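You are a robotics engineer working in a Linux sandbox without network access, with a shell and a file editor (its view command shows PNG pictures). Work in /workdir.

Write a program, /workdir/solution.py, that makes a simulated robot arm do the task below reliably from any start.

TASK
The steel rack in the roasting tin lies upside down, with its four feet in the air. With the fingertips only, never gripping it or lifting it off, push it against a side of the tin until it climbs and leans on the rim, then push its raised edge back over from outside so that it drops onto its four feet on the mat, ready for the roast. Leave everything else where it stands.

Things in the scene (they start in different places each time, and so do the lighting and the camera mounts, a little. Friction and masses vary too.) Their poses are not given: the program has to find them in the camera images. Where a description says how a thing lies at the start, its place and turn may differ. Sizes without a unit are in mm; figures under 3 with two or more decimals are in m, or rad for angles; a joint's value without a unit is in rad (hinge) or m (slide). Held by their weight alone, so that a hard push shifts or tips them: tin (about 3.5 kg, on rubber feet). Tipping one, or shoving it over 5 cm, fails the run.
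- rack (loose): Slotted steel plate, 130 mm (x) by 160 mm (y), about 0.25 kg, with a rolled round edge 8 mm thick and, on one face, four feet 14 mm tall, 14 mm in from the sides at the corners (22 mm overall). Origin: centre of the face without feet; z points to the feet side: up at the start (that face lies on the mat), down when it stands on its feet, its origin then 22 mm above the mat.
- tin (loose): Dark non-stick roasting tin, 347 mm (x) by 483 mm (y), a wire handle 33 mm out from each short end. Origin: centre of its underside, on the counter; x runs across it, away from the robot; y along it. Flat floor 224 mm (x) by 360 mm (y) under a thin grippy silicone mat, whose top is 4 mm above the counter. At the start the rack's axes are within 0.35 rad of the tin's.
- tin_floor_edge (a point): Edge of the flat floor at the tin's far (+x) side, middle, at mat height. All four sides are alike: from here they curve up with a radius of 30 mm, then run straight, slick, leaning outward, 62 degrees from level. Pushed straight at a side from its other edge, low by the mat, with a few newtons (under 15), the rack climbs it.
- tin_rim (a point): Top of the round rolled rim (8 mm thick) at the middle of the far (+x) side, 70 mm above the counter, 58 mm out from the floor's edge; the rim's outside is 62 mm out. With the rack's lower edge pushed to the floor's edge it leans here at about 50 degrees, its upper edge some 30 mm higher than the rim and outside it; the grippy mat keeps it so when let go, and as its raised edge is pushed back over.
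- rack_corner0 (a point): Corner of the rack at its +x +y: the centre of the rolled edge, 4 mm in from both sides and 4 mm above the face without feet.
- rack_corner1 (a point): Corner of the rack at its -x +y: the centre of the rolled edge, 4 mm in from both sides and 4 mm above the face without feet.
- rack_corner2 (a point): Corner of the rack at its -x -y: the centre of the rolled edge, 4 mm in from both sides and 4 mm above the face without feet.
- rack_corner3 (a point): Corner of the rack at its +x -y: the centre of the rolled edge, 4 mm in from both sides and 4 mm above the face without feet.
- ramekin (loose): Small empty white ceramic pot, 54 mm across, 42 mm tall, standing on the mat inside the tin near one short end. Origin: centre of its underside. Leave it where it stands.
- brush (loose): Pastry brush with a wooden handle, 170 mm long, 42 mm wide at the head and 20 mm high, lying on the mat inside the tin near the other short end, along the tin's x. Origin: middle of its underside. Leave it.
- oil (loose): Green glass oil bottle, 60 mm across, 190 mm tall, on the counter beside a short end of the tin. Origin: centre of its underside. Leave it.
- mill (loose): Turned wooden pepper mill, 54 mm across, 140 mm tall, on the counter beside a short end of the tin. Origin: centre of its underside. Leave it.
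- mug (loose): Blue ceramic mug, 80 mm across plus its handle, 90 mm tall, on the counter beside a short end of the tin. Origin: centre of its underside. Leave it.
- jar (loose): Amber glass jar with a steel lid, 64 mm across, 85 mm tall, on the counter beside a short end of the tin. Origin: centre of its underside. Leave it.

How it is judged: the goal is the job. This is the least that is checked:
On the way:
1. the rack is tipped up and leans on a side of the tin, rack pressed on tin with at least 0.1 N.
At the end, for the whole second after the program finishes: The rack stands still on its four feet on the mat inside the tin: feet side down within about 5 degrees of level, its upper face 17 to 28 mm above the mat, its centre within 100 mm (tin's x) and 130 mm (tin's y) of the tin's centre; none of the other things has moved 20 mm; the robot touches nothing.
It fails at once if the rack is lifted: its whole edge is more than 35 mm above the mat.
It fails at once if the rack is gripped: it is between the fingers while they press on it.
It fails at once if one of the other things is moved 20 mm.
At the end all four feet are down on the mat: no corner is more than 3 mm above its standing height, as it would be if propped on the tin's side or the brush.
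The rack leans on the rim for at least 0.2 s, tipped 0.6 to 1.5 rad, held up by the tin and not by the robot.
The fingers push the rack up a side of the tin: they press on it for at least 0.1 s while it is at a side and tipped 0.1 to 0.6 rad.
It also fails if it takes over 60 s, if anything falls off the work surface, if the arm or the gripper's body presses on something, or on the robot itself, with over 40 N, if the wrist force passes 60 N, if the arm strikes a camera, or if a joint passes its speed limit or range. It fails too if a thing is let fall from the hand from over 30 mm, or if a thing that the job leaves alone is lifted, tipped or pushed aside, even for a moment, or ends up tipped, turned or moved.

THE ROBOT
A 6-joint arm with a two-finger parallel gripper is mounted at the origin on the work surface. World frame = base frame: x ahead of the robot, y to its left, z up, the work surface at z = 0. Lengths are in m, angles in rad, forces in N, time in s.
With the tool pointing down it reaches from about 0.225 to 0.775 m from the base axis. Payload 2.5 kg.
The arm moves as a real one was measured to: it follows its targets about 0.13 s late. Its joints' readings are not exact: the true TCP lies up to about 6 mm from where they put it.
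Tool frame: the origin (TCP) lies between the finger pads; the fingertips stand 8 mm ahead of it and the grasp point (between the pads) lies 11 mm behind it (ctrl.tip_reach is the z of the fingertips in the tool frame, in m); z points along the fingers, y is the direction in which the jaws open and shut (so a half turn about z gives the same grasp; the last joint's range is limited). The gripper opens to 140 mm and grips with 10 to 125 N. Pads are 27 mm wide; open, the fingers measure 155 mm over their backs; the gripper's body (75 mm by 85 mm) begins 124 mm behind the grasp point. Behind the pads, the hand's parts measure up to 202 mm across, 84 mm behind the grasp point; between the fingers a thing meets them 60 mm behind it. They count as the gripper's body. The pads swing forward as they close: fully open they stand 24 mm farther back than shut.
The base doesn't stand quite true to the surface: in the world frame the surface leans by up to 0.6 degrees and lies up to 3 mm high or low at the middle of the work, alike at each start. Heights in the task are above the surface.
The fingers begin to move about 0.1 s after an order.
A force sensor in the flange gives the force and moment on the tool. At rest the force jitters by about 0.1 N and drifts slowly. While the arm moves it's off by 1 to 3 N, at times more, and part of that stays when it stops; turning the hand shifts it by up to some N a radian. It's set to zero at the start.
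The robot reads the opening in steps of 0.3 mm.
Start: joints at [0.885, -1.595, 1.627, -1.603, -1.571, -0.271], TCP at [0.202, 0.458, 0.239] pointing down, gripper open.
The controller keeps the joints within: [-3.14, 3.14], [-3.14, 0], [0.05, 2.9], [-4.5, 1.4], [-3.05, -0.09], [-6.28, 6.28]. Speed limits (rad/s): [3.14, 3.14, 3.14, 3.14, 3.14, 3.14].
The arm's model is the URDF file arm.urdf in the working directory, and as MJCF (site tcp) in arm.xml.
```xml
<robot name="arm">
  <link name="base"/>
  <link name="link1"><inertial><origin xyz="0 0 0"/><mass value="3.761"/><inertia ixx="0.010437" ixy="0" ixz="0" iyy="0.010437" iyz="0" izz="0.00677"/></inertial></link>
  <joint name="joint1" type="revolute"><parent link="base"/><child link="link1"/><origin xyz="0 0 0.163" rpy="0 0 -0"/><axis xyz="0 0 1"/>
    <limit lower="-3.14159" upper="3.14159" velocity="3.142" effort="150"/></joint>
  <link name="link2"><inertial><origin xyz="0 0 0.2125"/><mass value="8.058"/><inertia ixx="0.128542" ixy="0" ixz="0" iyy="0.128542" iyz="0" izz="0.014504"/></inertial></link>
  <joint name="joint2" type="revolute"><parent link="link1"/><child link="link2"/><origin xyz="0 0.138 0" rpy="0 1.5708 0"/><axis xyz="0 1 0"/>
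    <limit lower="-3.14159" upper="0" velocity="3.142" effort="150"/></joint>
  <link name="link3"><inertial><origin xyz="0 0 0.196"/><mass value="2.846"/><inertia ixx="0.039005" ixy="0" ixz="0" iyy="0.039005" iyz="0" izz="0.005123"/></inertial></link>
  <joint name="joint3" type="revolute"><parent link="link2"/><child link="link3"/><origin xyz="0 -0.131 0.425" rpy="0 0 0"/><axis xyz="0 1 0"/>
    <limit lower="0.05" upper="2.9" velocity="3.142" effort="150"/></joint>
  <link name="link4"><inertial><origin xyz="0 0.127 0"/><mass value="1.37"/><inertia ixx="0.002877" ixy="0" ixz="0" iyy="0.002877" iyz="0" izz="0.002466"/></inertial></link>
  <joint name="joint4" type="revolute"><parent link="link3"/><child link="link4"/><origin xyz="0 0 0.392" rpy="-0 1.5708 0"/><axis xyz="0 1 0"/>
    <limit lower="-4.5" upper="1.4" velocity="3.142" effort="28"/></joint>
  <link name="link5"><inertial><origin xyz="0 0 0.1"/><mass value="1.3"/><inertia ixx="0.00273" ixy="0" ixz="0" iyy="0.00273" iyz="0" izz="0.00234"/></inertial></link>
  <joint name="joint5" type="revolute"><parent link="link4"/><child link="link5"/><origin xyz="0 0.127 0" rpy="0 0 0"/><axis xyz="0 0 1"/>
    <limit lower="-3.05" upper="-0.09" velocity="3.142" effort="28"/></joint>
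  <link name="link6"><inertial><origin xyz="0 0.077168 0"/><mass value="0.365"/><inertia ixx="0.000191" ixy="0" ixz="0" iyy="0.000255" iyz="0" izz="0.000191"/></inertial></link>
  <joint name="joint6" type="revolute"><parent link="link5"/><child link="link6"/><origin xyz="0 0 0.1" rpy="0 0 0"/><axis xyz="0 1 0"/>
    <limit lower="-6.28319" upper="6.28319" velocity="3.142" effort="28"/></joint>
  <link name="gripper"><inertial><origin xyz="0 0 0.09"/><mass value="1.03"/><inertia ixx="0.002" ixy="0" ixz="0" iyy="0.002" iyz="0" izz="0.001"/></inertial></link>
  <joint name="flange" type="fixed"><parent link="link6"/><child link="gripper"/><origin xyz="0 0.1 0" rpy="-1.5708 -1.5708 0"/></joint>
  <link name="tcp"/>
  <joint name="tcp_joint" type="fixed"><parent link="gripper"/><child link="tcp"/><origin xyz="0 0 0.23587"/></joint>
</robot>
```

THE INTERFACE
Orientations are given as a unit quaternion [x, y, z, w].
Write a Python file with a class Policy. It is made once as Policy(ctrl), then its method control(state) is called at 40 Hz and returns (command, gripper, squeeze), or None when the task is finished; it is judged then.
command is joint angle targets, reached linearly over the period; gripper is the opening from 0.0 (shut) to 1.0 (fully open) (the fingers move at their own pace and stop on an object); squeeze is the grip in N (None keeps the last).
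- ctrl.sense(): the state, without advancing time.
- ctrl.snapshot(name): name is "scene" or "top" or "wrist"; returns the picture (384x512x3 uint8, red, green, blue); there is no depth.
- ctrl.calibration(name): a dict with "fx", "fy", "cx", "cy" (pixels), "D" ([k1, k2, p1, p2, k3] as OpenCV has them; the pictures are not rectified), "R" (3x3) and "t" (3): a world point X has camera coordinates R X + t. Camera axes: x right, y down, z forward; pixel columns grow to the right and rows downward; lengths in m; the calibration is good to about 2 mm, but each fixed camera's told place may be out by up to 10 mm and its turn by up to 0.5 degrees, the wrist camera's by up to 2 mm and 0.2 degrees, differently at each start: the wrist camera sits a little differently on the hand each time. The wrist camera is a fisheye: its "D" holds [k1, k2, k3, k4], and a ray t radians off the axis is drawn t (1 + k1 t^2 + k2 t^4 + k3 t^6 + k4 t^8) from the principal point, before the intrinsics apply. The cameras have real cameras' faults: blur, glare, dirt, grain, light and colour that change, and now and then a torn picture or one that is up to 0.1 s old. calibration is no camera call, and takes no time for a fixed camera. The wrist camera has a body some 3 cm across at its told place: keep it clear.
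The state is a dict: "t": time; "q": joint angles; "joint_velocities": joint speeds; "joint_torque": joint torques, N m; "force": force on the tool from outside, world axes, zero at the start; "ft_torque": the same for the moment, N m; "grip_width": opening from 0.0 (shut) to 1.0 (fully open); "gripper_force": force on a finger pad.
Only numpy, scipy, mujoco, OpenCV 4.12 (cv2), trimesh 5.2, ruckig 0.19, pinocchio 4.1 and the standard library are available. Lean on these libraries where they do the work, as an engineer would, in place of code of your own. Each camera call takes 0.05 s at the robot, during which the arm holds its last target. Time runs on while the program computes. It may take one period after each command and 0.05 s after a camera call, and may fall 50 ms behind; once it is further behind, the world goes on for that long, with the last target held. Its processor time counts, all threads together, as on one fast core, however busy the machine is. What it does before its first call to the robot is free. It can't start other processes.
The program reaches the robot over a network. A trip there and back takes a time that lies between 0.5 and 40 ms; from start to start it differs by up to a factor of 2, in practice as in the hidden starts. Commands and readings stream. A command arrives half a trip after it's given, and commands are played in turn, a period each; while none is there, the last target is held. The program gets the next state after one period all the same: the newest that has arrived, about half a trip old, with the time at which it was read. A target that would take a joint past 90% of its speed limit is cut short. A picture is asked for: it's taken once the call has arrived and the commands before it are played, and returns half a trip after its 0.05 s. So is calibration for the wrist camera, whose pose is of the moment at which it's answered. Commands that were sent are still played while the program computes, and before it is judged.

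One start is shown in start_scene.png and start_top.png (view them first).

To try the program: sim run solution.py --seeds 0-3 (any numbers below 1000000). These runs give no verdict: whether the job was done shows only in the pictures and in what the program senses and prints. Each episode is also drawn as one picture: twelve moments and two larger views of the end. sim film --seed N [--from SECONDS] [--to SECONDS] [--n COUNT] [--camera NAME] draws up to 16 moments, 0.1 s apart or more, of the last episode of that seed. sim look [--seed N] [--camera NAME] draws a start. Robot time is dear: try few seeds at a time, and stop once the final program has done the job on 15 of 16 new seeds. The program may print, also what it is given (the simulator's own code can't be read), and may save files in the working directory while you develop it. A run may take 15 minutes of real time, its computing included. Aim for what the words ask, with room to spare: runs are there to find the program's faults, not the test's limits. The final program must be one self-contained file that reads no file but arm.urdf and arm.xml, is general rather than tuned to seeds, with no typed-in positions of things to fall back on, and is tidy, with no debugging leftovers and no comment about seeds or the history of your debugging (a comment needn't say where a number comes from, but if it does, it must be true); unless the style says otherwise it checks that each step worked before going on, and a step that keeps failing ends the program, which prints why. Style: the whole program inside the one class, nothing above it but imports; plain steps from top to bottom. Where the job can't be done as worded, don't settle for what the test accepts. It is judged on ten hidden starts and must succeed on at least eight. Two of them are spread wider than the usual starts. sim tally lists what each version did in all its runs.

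```bash
cd /workdir; ls -la; cat arm.xml; sim --help; nproc
```

View /workdir/start_scene.png

View /workdir/start_top.png

```text
total 584
drwxr-xr-x  3 agent agent   4096 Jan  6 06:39 .
drwxr-xr-x 23 root  root    4096 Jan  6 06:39 ..
-rw-r--r--  1 agent agent   2854 Jan  1  1970 arm.urdf
-rw-r--r--  1 agent agent   1910 Jan  1  1970 arm.xml
drwxr-xr-x  2 agent agent   4096 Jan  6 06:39 pics
-rw-r--r--  1 agent agent 325775 Jan  1  1970 start_scene.png
-rw-r--r--  1 agent agent 246428 Jan  1  1970 start_top.png
<mujoco model="arm">
  <compiler angle="radian" eulerseq="XYZ"/>
  <worldbody>
    <body name="link1" pos="0 0 0.163" euler="0 0 -0">
      <joint name="joint1" axis="0 0 1" range="-3.14159 3.14159" armature="2.92"/>
      <inertial pos="0 0 0" mass="3.761" fullinertia="0.010437 0.010437 0.00677 0 0 0"/>
      <body name="link2" pos="0 0.138 0" euler="0 1.5708 0">
        <joint name="joint2" axis="0 1 0" range="-3.14159 0" armature="2.93"/>
        <inertial pos="0 0 0.2125" mass="8.058" fullinertia="0.128542 0.128542 0.014504 0 0 0"/>
        <body name="link3" pos="0 -0.131 0.425" euler="0 0 0">
          <joint name="joint3" axis="0 1 0" range="0.05 2.9" armature="2.59"/>
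          <inertial pos="0 0 0.196" mass="2.846" fullinertia="0.039005 0.039005 0.005123 0 0 0"/>
          <body name="link4" pos="0 0 0.392" euler="-0 1.5708 0">
            <joint name="joint4" axis="0 1 0" range="-4.5 1.4" armature="0.304"/>
            <inertial pos="0 0.127 0" mass="1.37" fullinertia="0.002877 0.002877 0.002466 0 0 0"/>
            <body name="link5" pos="0 0.127 0" euler="0 0 0">
              <joint name="joint5" axis="0 0 1" range="-3.05 -0.09" armature="0.299"/>
              <inertial pos="0 0 0.1" mass="1.3" fullinertia="0.00273 0.00273 0.00234 0 0 0"/>
              <body name="link6" pos="0 0 0.1" euler="0 0 0">
                <joint name="joint6" axis="0 1 0" range="-6.28319 6.28319" armature="0.292"/>
                <inertial pos="0 0.077168 0" mass="0.365" fullinertia="0.000191 0.000255 0.000191 0 0 0"/>
                <body name="gripper" pos="0 0.1 0" euler="-1.5708 -1.5708 0">
                  <inertial pos="0 0 0.090" mass="1.03" diaginertia="0.002 0.002 0.001"/>
                  <site name="tcp" pos="0 0 0.23587"/>
                </body>
              </body>
            </body>
          </body>
        </body>
      </body>
    </body>
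  </worldbody>
</mujoco>usage: sim [-h] {run,look,film,tally} ...

positional arguments:
  {run,look,film,tally}

options:
  -h, --help            show this help message and exit
4
```

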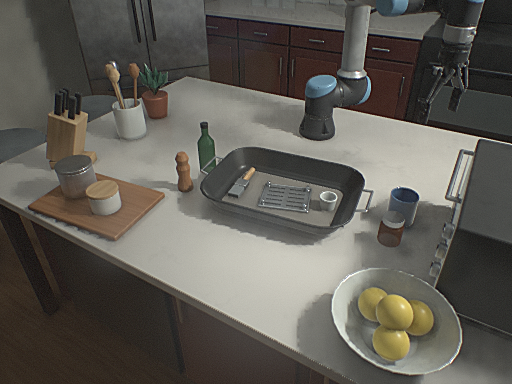

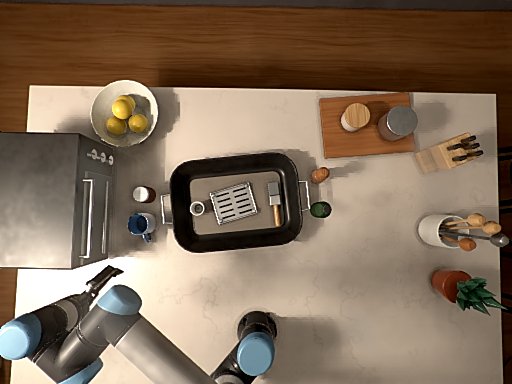

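```bash
cd /workdir; for c in run look film tally; do sim $c --help; done; ls pics; python -c "import mujoco;print(mujoco.__version__)"; python -c "import matplotlib"; sim look --seed 1 --camera wrist; sim look --seed 1 --camera top
```

```text
usage: sim run [-h] [--seeds SEEDS] [--film] program

positional arguments:
  program

options:
  -h, --help     show this help message and exit
  --seeds SEEDS
  --film
usage: sim look [-h] [--seed SEED] [--camera CAMERA]

options:
  -h, --help       show this help message and exit
  --seed SEED
  --camera CAMERA
usage: sim film [-h] [--seed SEED] [--from START] [--to STOP] [--n N]
                [--camera CAMERA]

options:
  -h, --help       show this help message and exit
  --seed SEED
  --from START
  --to STOP
  --n N
  --camera CAMERA
usage: sim tally [-h] [program]

positional arguments:
  program

options:
  -h, --help  show this help message and exit
3.10.0
picture: /workdir/pics/look_1.png
picture: /workdir/pics/look_2.png
Traceback (most recent call last):
  File "<string>", line 1, in <module>
    import matplotlib
ModuleNotFoundError: No module named 'matplotlib'
```

View /workdir/pics/look_1.png

View /workdir/pics/look_2.png

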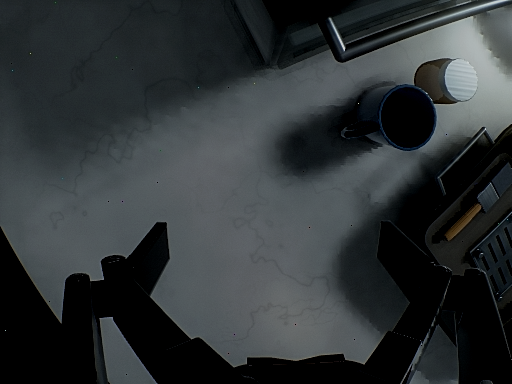

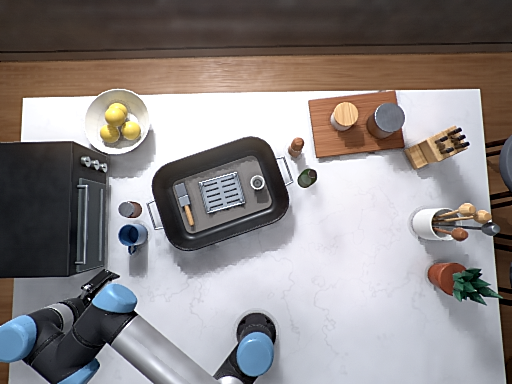

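```bash
cd /workdir; mkdir -p dev data; cat > dev/collect.py <<'E'
import numpy as np, mujoco, pickle, time, cv2
from scipy.spatial.transform import Rotation as Ro
class Policy:
    def __init__(s, ctrl):
        s.c=ctrl; s.m=mujoco.MjModel.from_xml_path('arm.xml'); s.d=mujoco.MjData(s.m); s.g=s.run(); s.out=[]
    def fk(s,q):
        s.d.qpos[:]=q; mujoco.mj_kinematics(s.m,s.d); mujoco.mj_comPos(s.m,s.d)
        return s.d.site_xpos[0].copy(), s.d.site_xmat[0].reshape(3,3).copy()
    def ik(s,p,R,q):
        q=q.copy(); J=np.zeros((6,6))
        for i in range(20):
            p0,R0=s.fk(q); e=np.r_[p-p0,Ro.from_matrix(R@R0.T).as_rotvec()]
            if np.linalg.norm(e)<1e-6: break
            mujoco.mj_jacSite(s.m,s.d,J[:3],J[3:],0); q+=np.linalg.solve(J,e)
        return q
    def move(s,p,R,T):
        p0,R0=s.fk(s.q); rv=Ro.from_matrix(R@R0.T).as_rotvec(); n=int(T*40)
        for i in range(1,n+1):
            u=i/n; u=u**3*(10-15*u+6*u*u)
            s.q=s.ik(p0+(p-p0)*u,Ro.from_rotvec(rv*u).as_matrix()@R0,s.q); yield
        for i in range(14): yield
    def snap(s,n):
        im=s.c.snapshot(n); cal=s.c.calibration(n); st=s.c.sense()
        s.out.append(dict(name=n,im=im,cal=cal,q=st['q'],fk=s.fk(st['q'])))
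        return im,cal
    def run(s):
        s.q=np.array(s.st['q']); p,R=s.fk(s.q); print(p,R,s.c.tip_reach, s.st)
        for n in ('top','scene','wrist'):
            im,cal=s.snap(n); print(n,cal, -np.array(cal['R']).T@cal['t'])
        print('cam in tool',R.T@(-np.array(cal['R']).T@cal['t']-p), R.T@np.array(cal['R']).T)
        camx=np.sign((R.T@(-np.array(cal['R']).T@cal['t']-p))[0])
        yield from s.move(p+[0,-0.05,0.08],R,0.8)
        sg=np.sign(R[0,0]); Rd=np.diag([sg,-sg,-1.])
        for pp in ([0.42,0.06,0.30],[0.42,0.06,0.22]):
            yield from s.move(np.array(pp),Rd,1.6 if pp[2]>.25 else .7); s.snap('wrist')
        s.snap('scene')
        pickle.dump(s.out,open('data/c_%d.pkl'%(time.time()*1000),'wb'))
    def control(s,st):
        s.st=st
        try: next(s.g)
        except StopIteration: return None
        return s.q,0.0,20
E
sim run dev/collect.py --seeds 0; ls data pics
```

```text
seed 0: ran (6.02 s)
  peaks (forces smoothed over 0.04 s; joint_speed as a share of its limit): {'wrist_N': 1.25, 'joint_speed': 0.4}
  printed:
    [0.20149838 0.45758609 0.2391737 ] [[ 4.02959906e-01  9.15217632e-01 -2.65332768e-05]
     [ 9.15217631e-01 -4.02959906e-01 -4.37873407e-05]
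     [-5.07667930e-05 -6.63918009e-06 -9.99999999e-01]] 0.008 {'t': 0.0, 'q': array([ 0.884676, -1.594512,  1.627248, -1.603488, -1.5708  , -0.271368]), 'joint_velocities': array([ 0.0010928 , -0.00068235, -0.00144175, -0.0021487 , -0.00125617,
           -0.00018767]), 'joint_torque': array([ 3.02519195e-01, -2.25492017e+01, -2.36899571e+01, -2.68276737e+00,
            7.89224018e-03,  2.02631401e-02]), 'force': array([0., 0., 0.]), 'ft_torque': array([-7.57016090e-05, -1.06514582e-03,  6.44317786e-04]), 'gripper_force': 0.0, 'grip_width': 0.9988571428571429}
    top {'fx': 312.56, 'fy': 312.12, 'cx': 259.212, 'cy': 193.892, 'D': array([-0.05513,  0.06234, -0.00062,  0.00087, -0.02063]), 'R': array([[-1.02044245e-02, -9.99947862e-01,  3.76854535e-04],
           [-9.96123132e-01,  1.01324604e-02, -8.73844385e-02],
           [ 8.73760641e-02, -1.26710143e-03, -9.96174592e-01]]), 't': array([-0.02387968,  0.53226244,  1.16935091])} [ 0.42778197 -0.02778987  1.21139812]
    scene {'fx': 391.672, 'fy': 391.672, 'cx': 253.02800000000002, 'cy': 173.652, 'D': array([0., 0., 0., 0., 0.]), 'R': array([[-0.53022696,  0.84782463,  0.00726434],
           [ 0.48863673,  0.31257139, -0.81457551],
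           [-0.69288781, -0.42836027, -0.58001204]]), 't': array([ 0.2793153 , -0.18862921,  1.66257656])} [1.39225069 0.53433146 0.80863265]
    wrist {'fx': 335.44000000000005, 'fy': 335.20000000000005, 'cx': 255.5, 'cy': 191.5, 'D': array([-0.012,  0.   ,  0.   ,  0.   ]), 'R': array([[ 9.15334179e-01, -4.02694462e-01,  7.15130255e-04],
           [-3.90159340e-01, -8.86399100e-01,  2.49143181e-01],
           [-9.96946885e-02, -2.28328284e-01, -9.68466398e-01]]), 't': array([0.01347129, 0.45248392, 0.58675735])} [0.22270669 0.54047945 0.45551186]
    cam in tool [ 0.08440059 -0.01399391 -0.21634235] [[ 2.89866152e-04 -9.68479304e-01 -2.49093867e-01]
     [ 9.99999698e-01  1.00937287e-04  7.71236934e-04]
     [-7.21784149e-04 -2.49094015e-01  9.68479040e-01]]
seed 0 drawn, picture: /workdir/pics/film_1_0.png
1 run
data:
c_1799217653840.pkl

pics:
film_1_0.png
look_1.png
look_2.png
```

```bash
cd /workdir; cat > dev/show.py <<'E'
import pickle,glob,cv2,numpy as np,sys
f=sorted(glob.glob('data/c_*.pkl'))[-1]; o=pickle.load(open(f,'rb'))
ims=[x['im'][...,::-1] for x in o]
cv2.imwrite('pics/a.png',cv2.resize(np.vstack([np.hstack([ims[0],ims[5]]),np.hstack(ims[3:5])]),None,fx=1.6,fy=1.6,interpolation=cv2.INTER_CUBIC))
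print([x['fk'] for x in o[3:5]],o[3]['q'])
E
python dev/show.py
```

View /workdir/pics/a.png

View /workdir/pics/film_1_0.png

```text
[(array([0.42000307, 0.06001037, 0.29997751]), array([[ 9.99999999e-01,  3.96730154e-05, -2.57427882e-05],
       [ 3.96732589e-05, -9.99999999e-01,  9.45855589e-06],
       [-2.57424129e-05, -9.45957718e-06, -1.00000000e+00]])), (array([0.42000527, 0.05999687, 0.22001511]), array([[ 1.00000000e+00,  2.76733048e-05, -6.41139825e-06],
       [ 2.76731865e-05, -9.99999999e-01, -1.84391952e-05],
       [-6.41190852e-06,  1.84390177e-05, -1.00000000e+00]]))] [-0.179424 -1.772988  1.628328 -1.426116 -1.570788 -0.17946 ]
```

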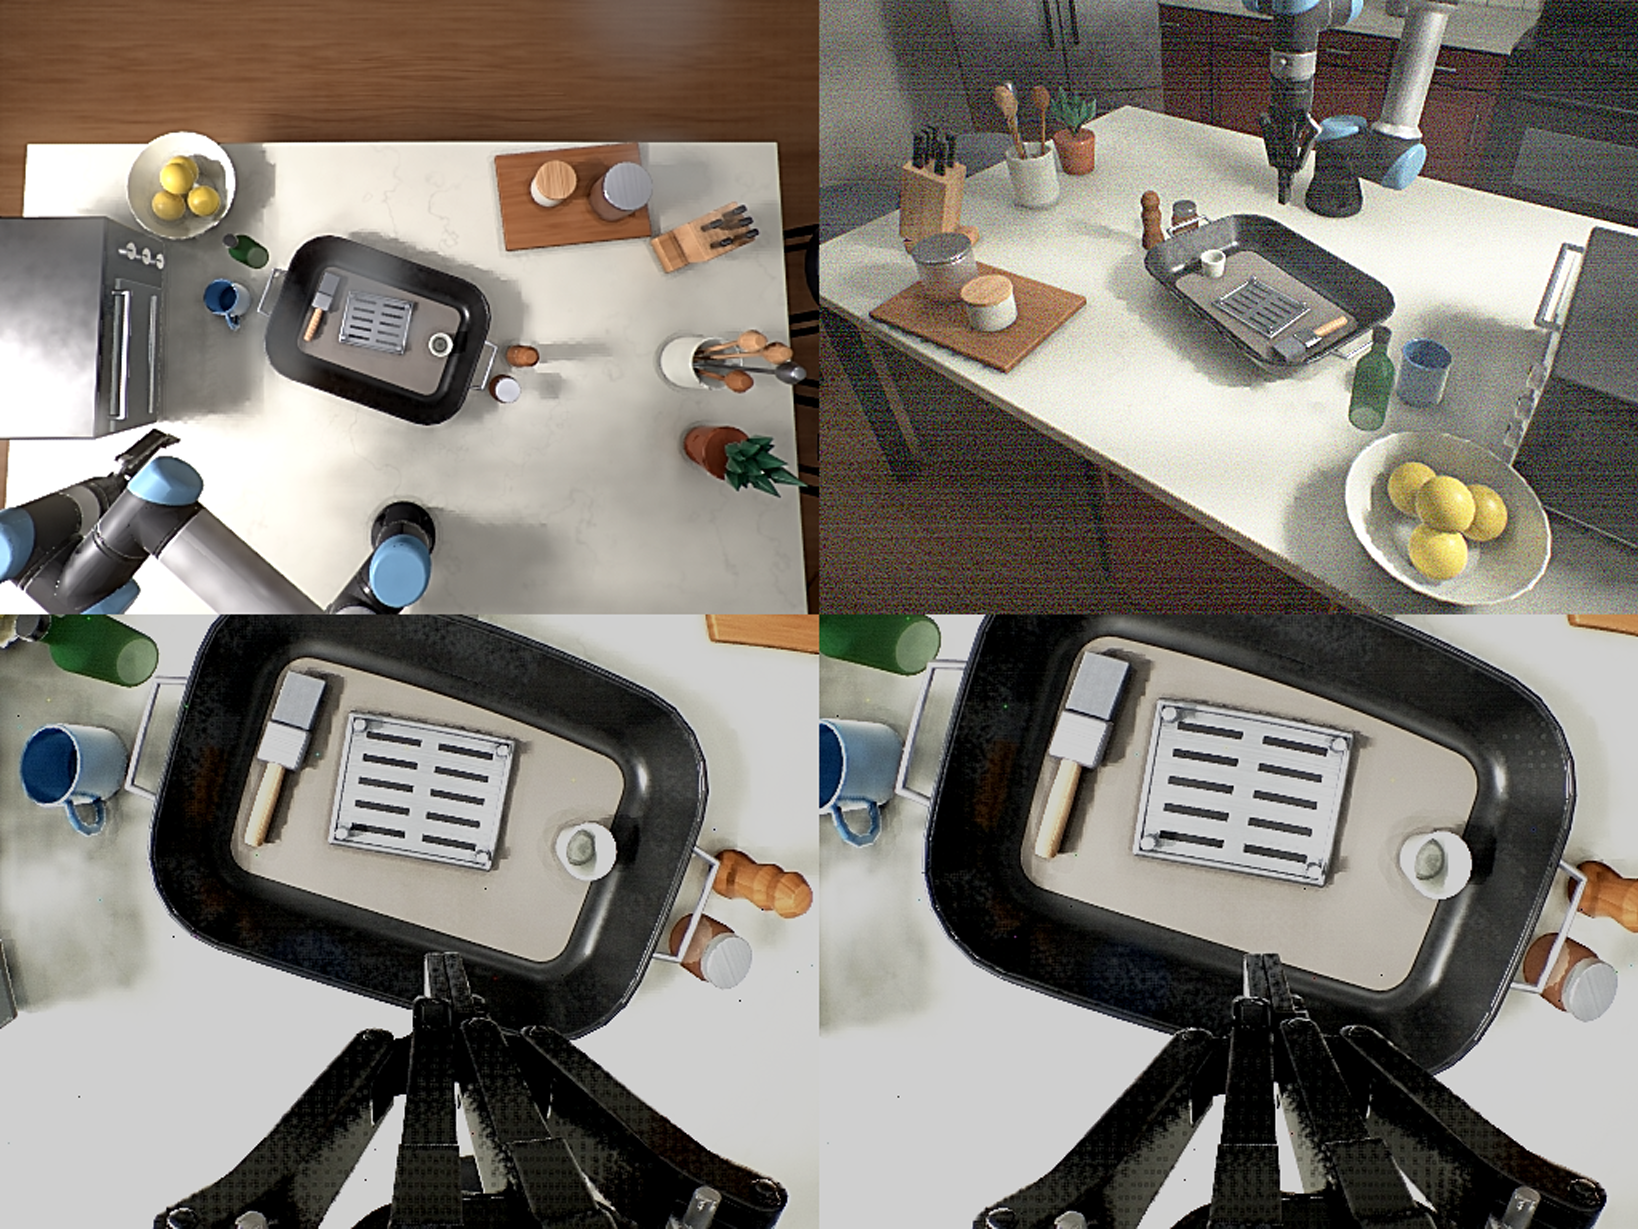

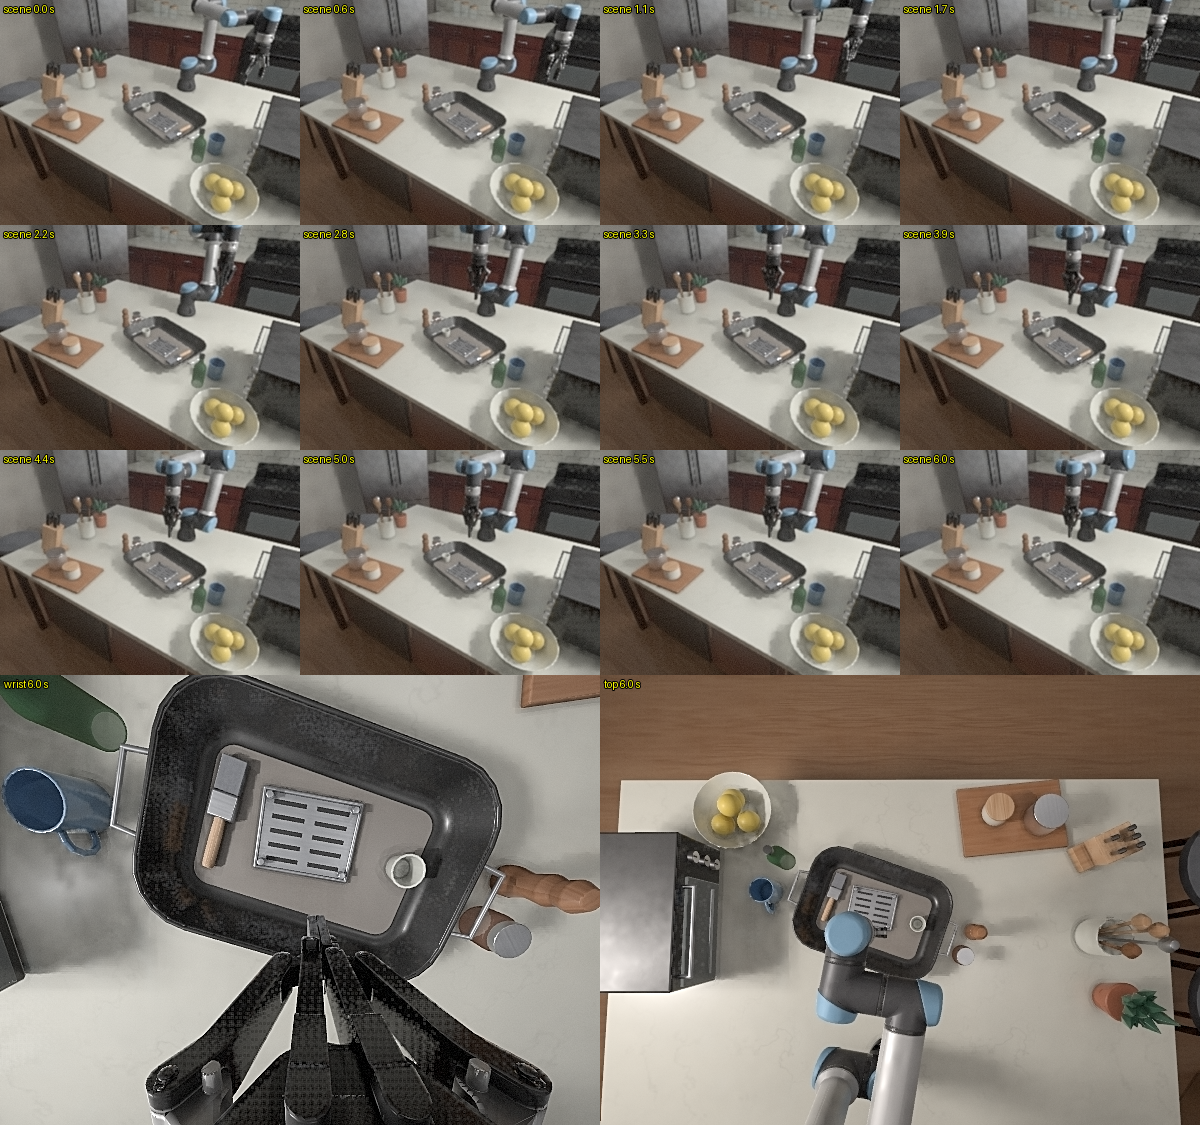

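```bash
cd /workdir; for i in 2 3 4 5 6 7 8 9 10 11 12 13; do sim look --seed $i --camera top; done >/dev/null; python -c "
import cv2,numpy as np
im=[cv2.resize(cv2.imread('pics/look_%d.png'%i)[90:310,90:390],None,fx=1.5,fy=1.5) for i in range(3,15)]
cv2.imwrite('pics/a.png',np.vstack([np.hstack(im[i:i+4]) for i in (0,4,8)]))"
sed -i 's/for pp in (\[0.42,0.06,0.30\],\[0.42,0.06,0.22\])/for pp in ([0.44,0.06,0.30],[0.44,0.06,0.20])/' dev/collect.py; sim run dev/collect.py --seeds 1-4 | grep -E "seed|cam in"
```

View /workdir/pics/a.png

```text
seed 1: ran (5.97 s)
    cam in tool [ 0.0843822  -0.01398935 -0.21632184] [[ 3.49576478e-04 -9.68464033e-01 -2.49153153e-01]
seed 2: ran (6.12 s)
    cam in tool [ 0.08439101 -0.01396618 -0.21634289] [[ 3.25596995e-04 -9.68480878e-01 -2.49087701e-01]
seed 3: ran (6.01 s)
    cam in tool [ 0.08438401 -0.01397735 -0.21632477] [[ 3.25567127e-04 -9.68467394e-01 -2.49140122e-01]
seed 4: ran (6.02 s)
    cam in tool [ 0.08438981 -0.01397775 -0.21633749] [[ 3.13584660e-04 -9.68478517e-01 -2.49096898e-01]
seed 1 drawn, picture: /workdir/pics/film_5_1.png
seed 2 drawn, picture: /workdir/pics/film_5_2.png
seed 3 drawn, picture: /workdir/pics/film_5_3.png
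seed 4 drawn, picture: /workdir/pics/film_5_4.png
```

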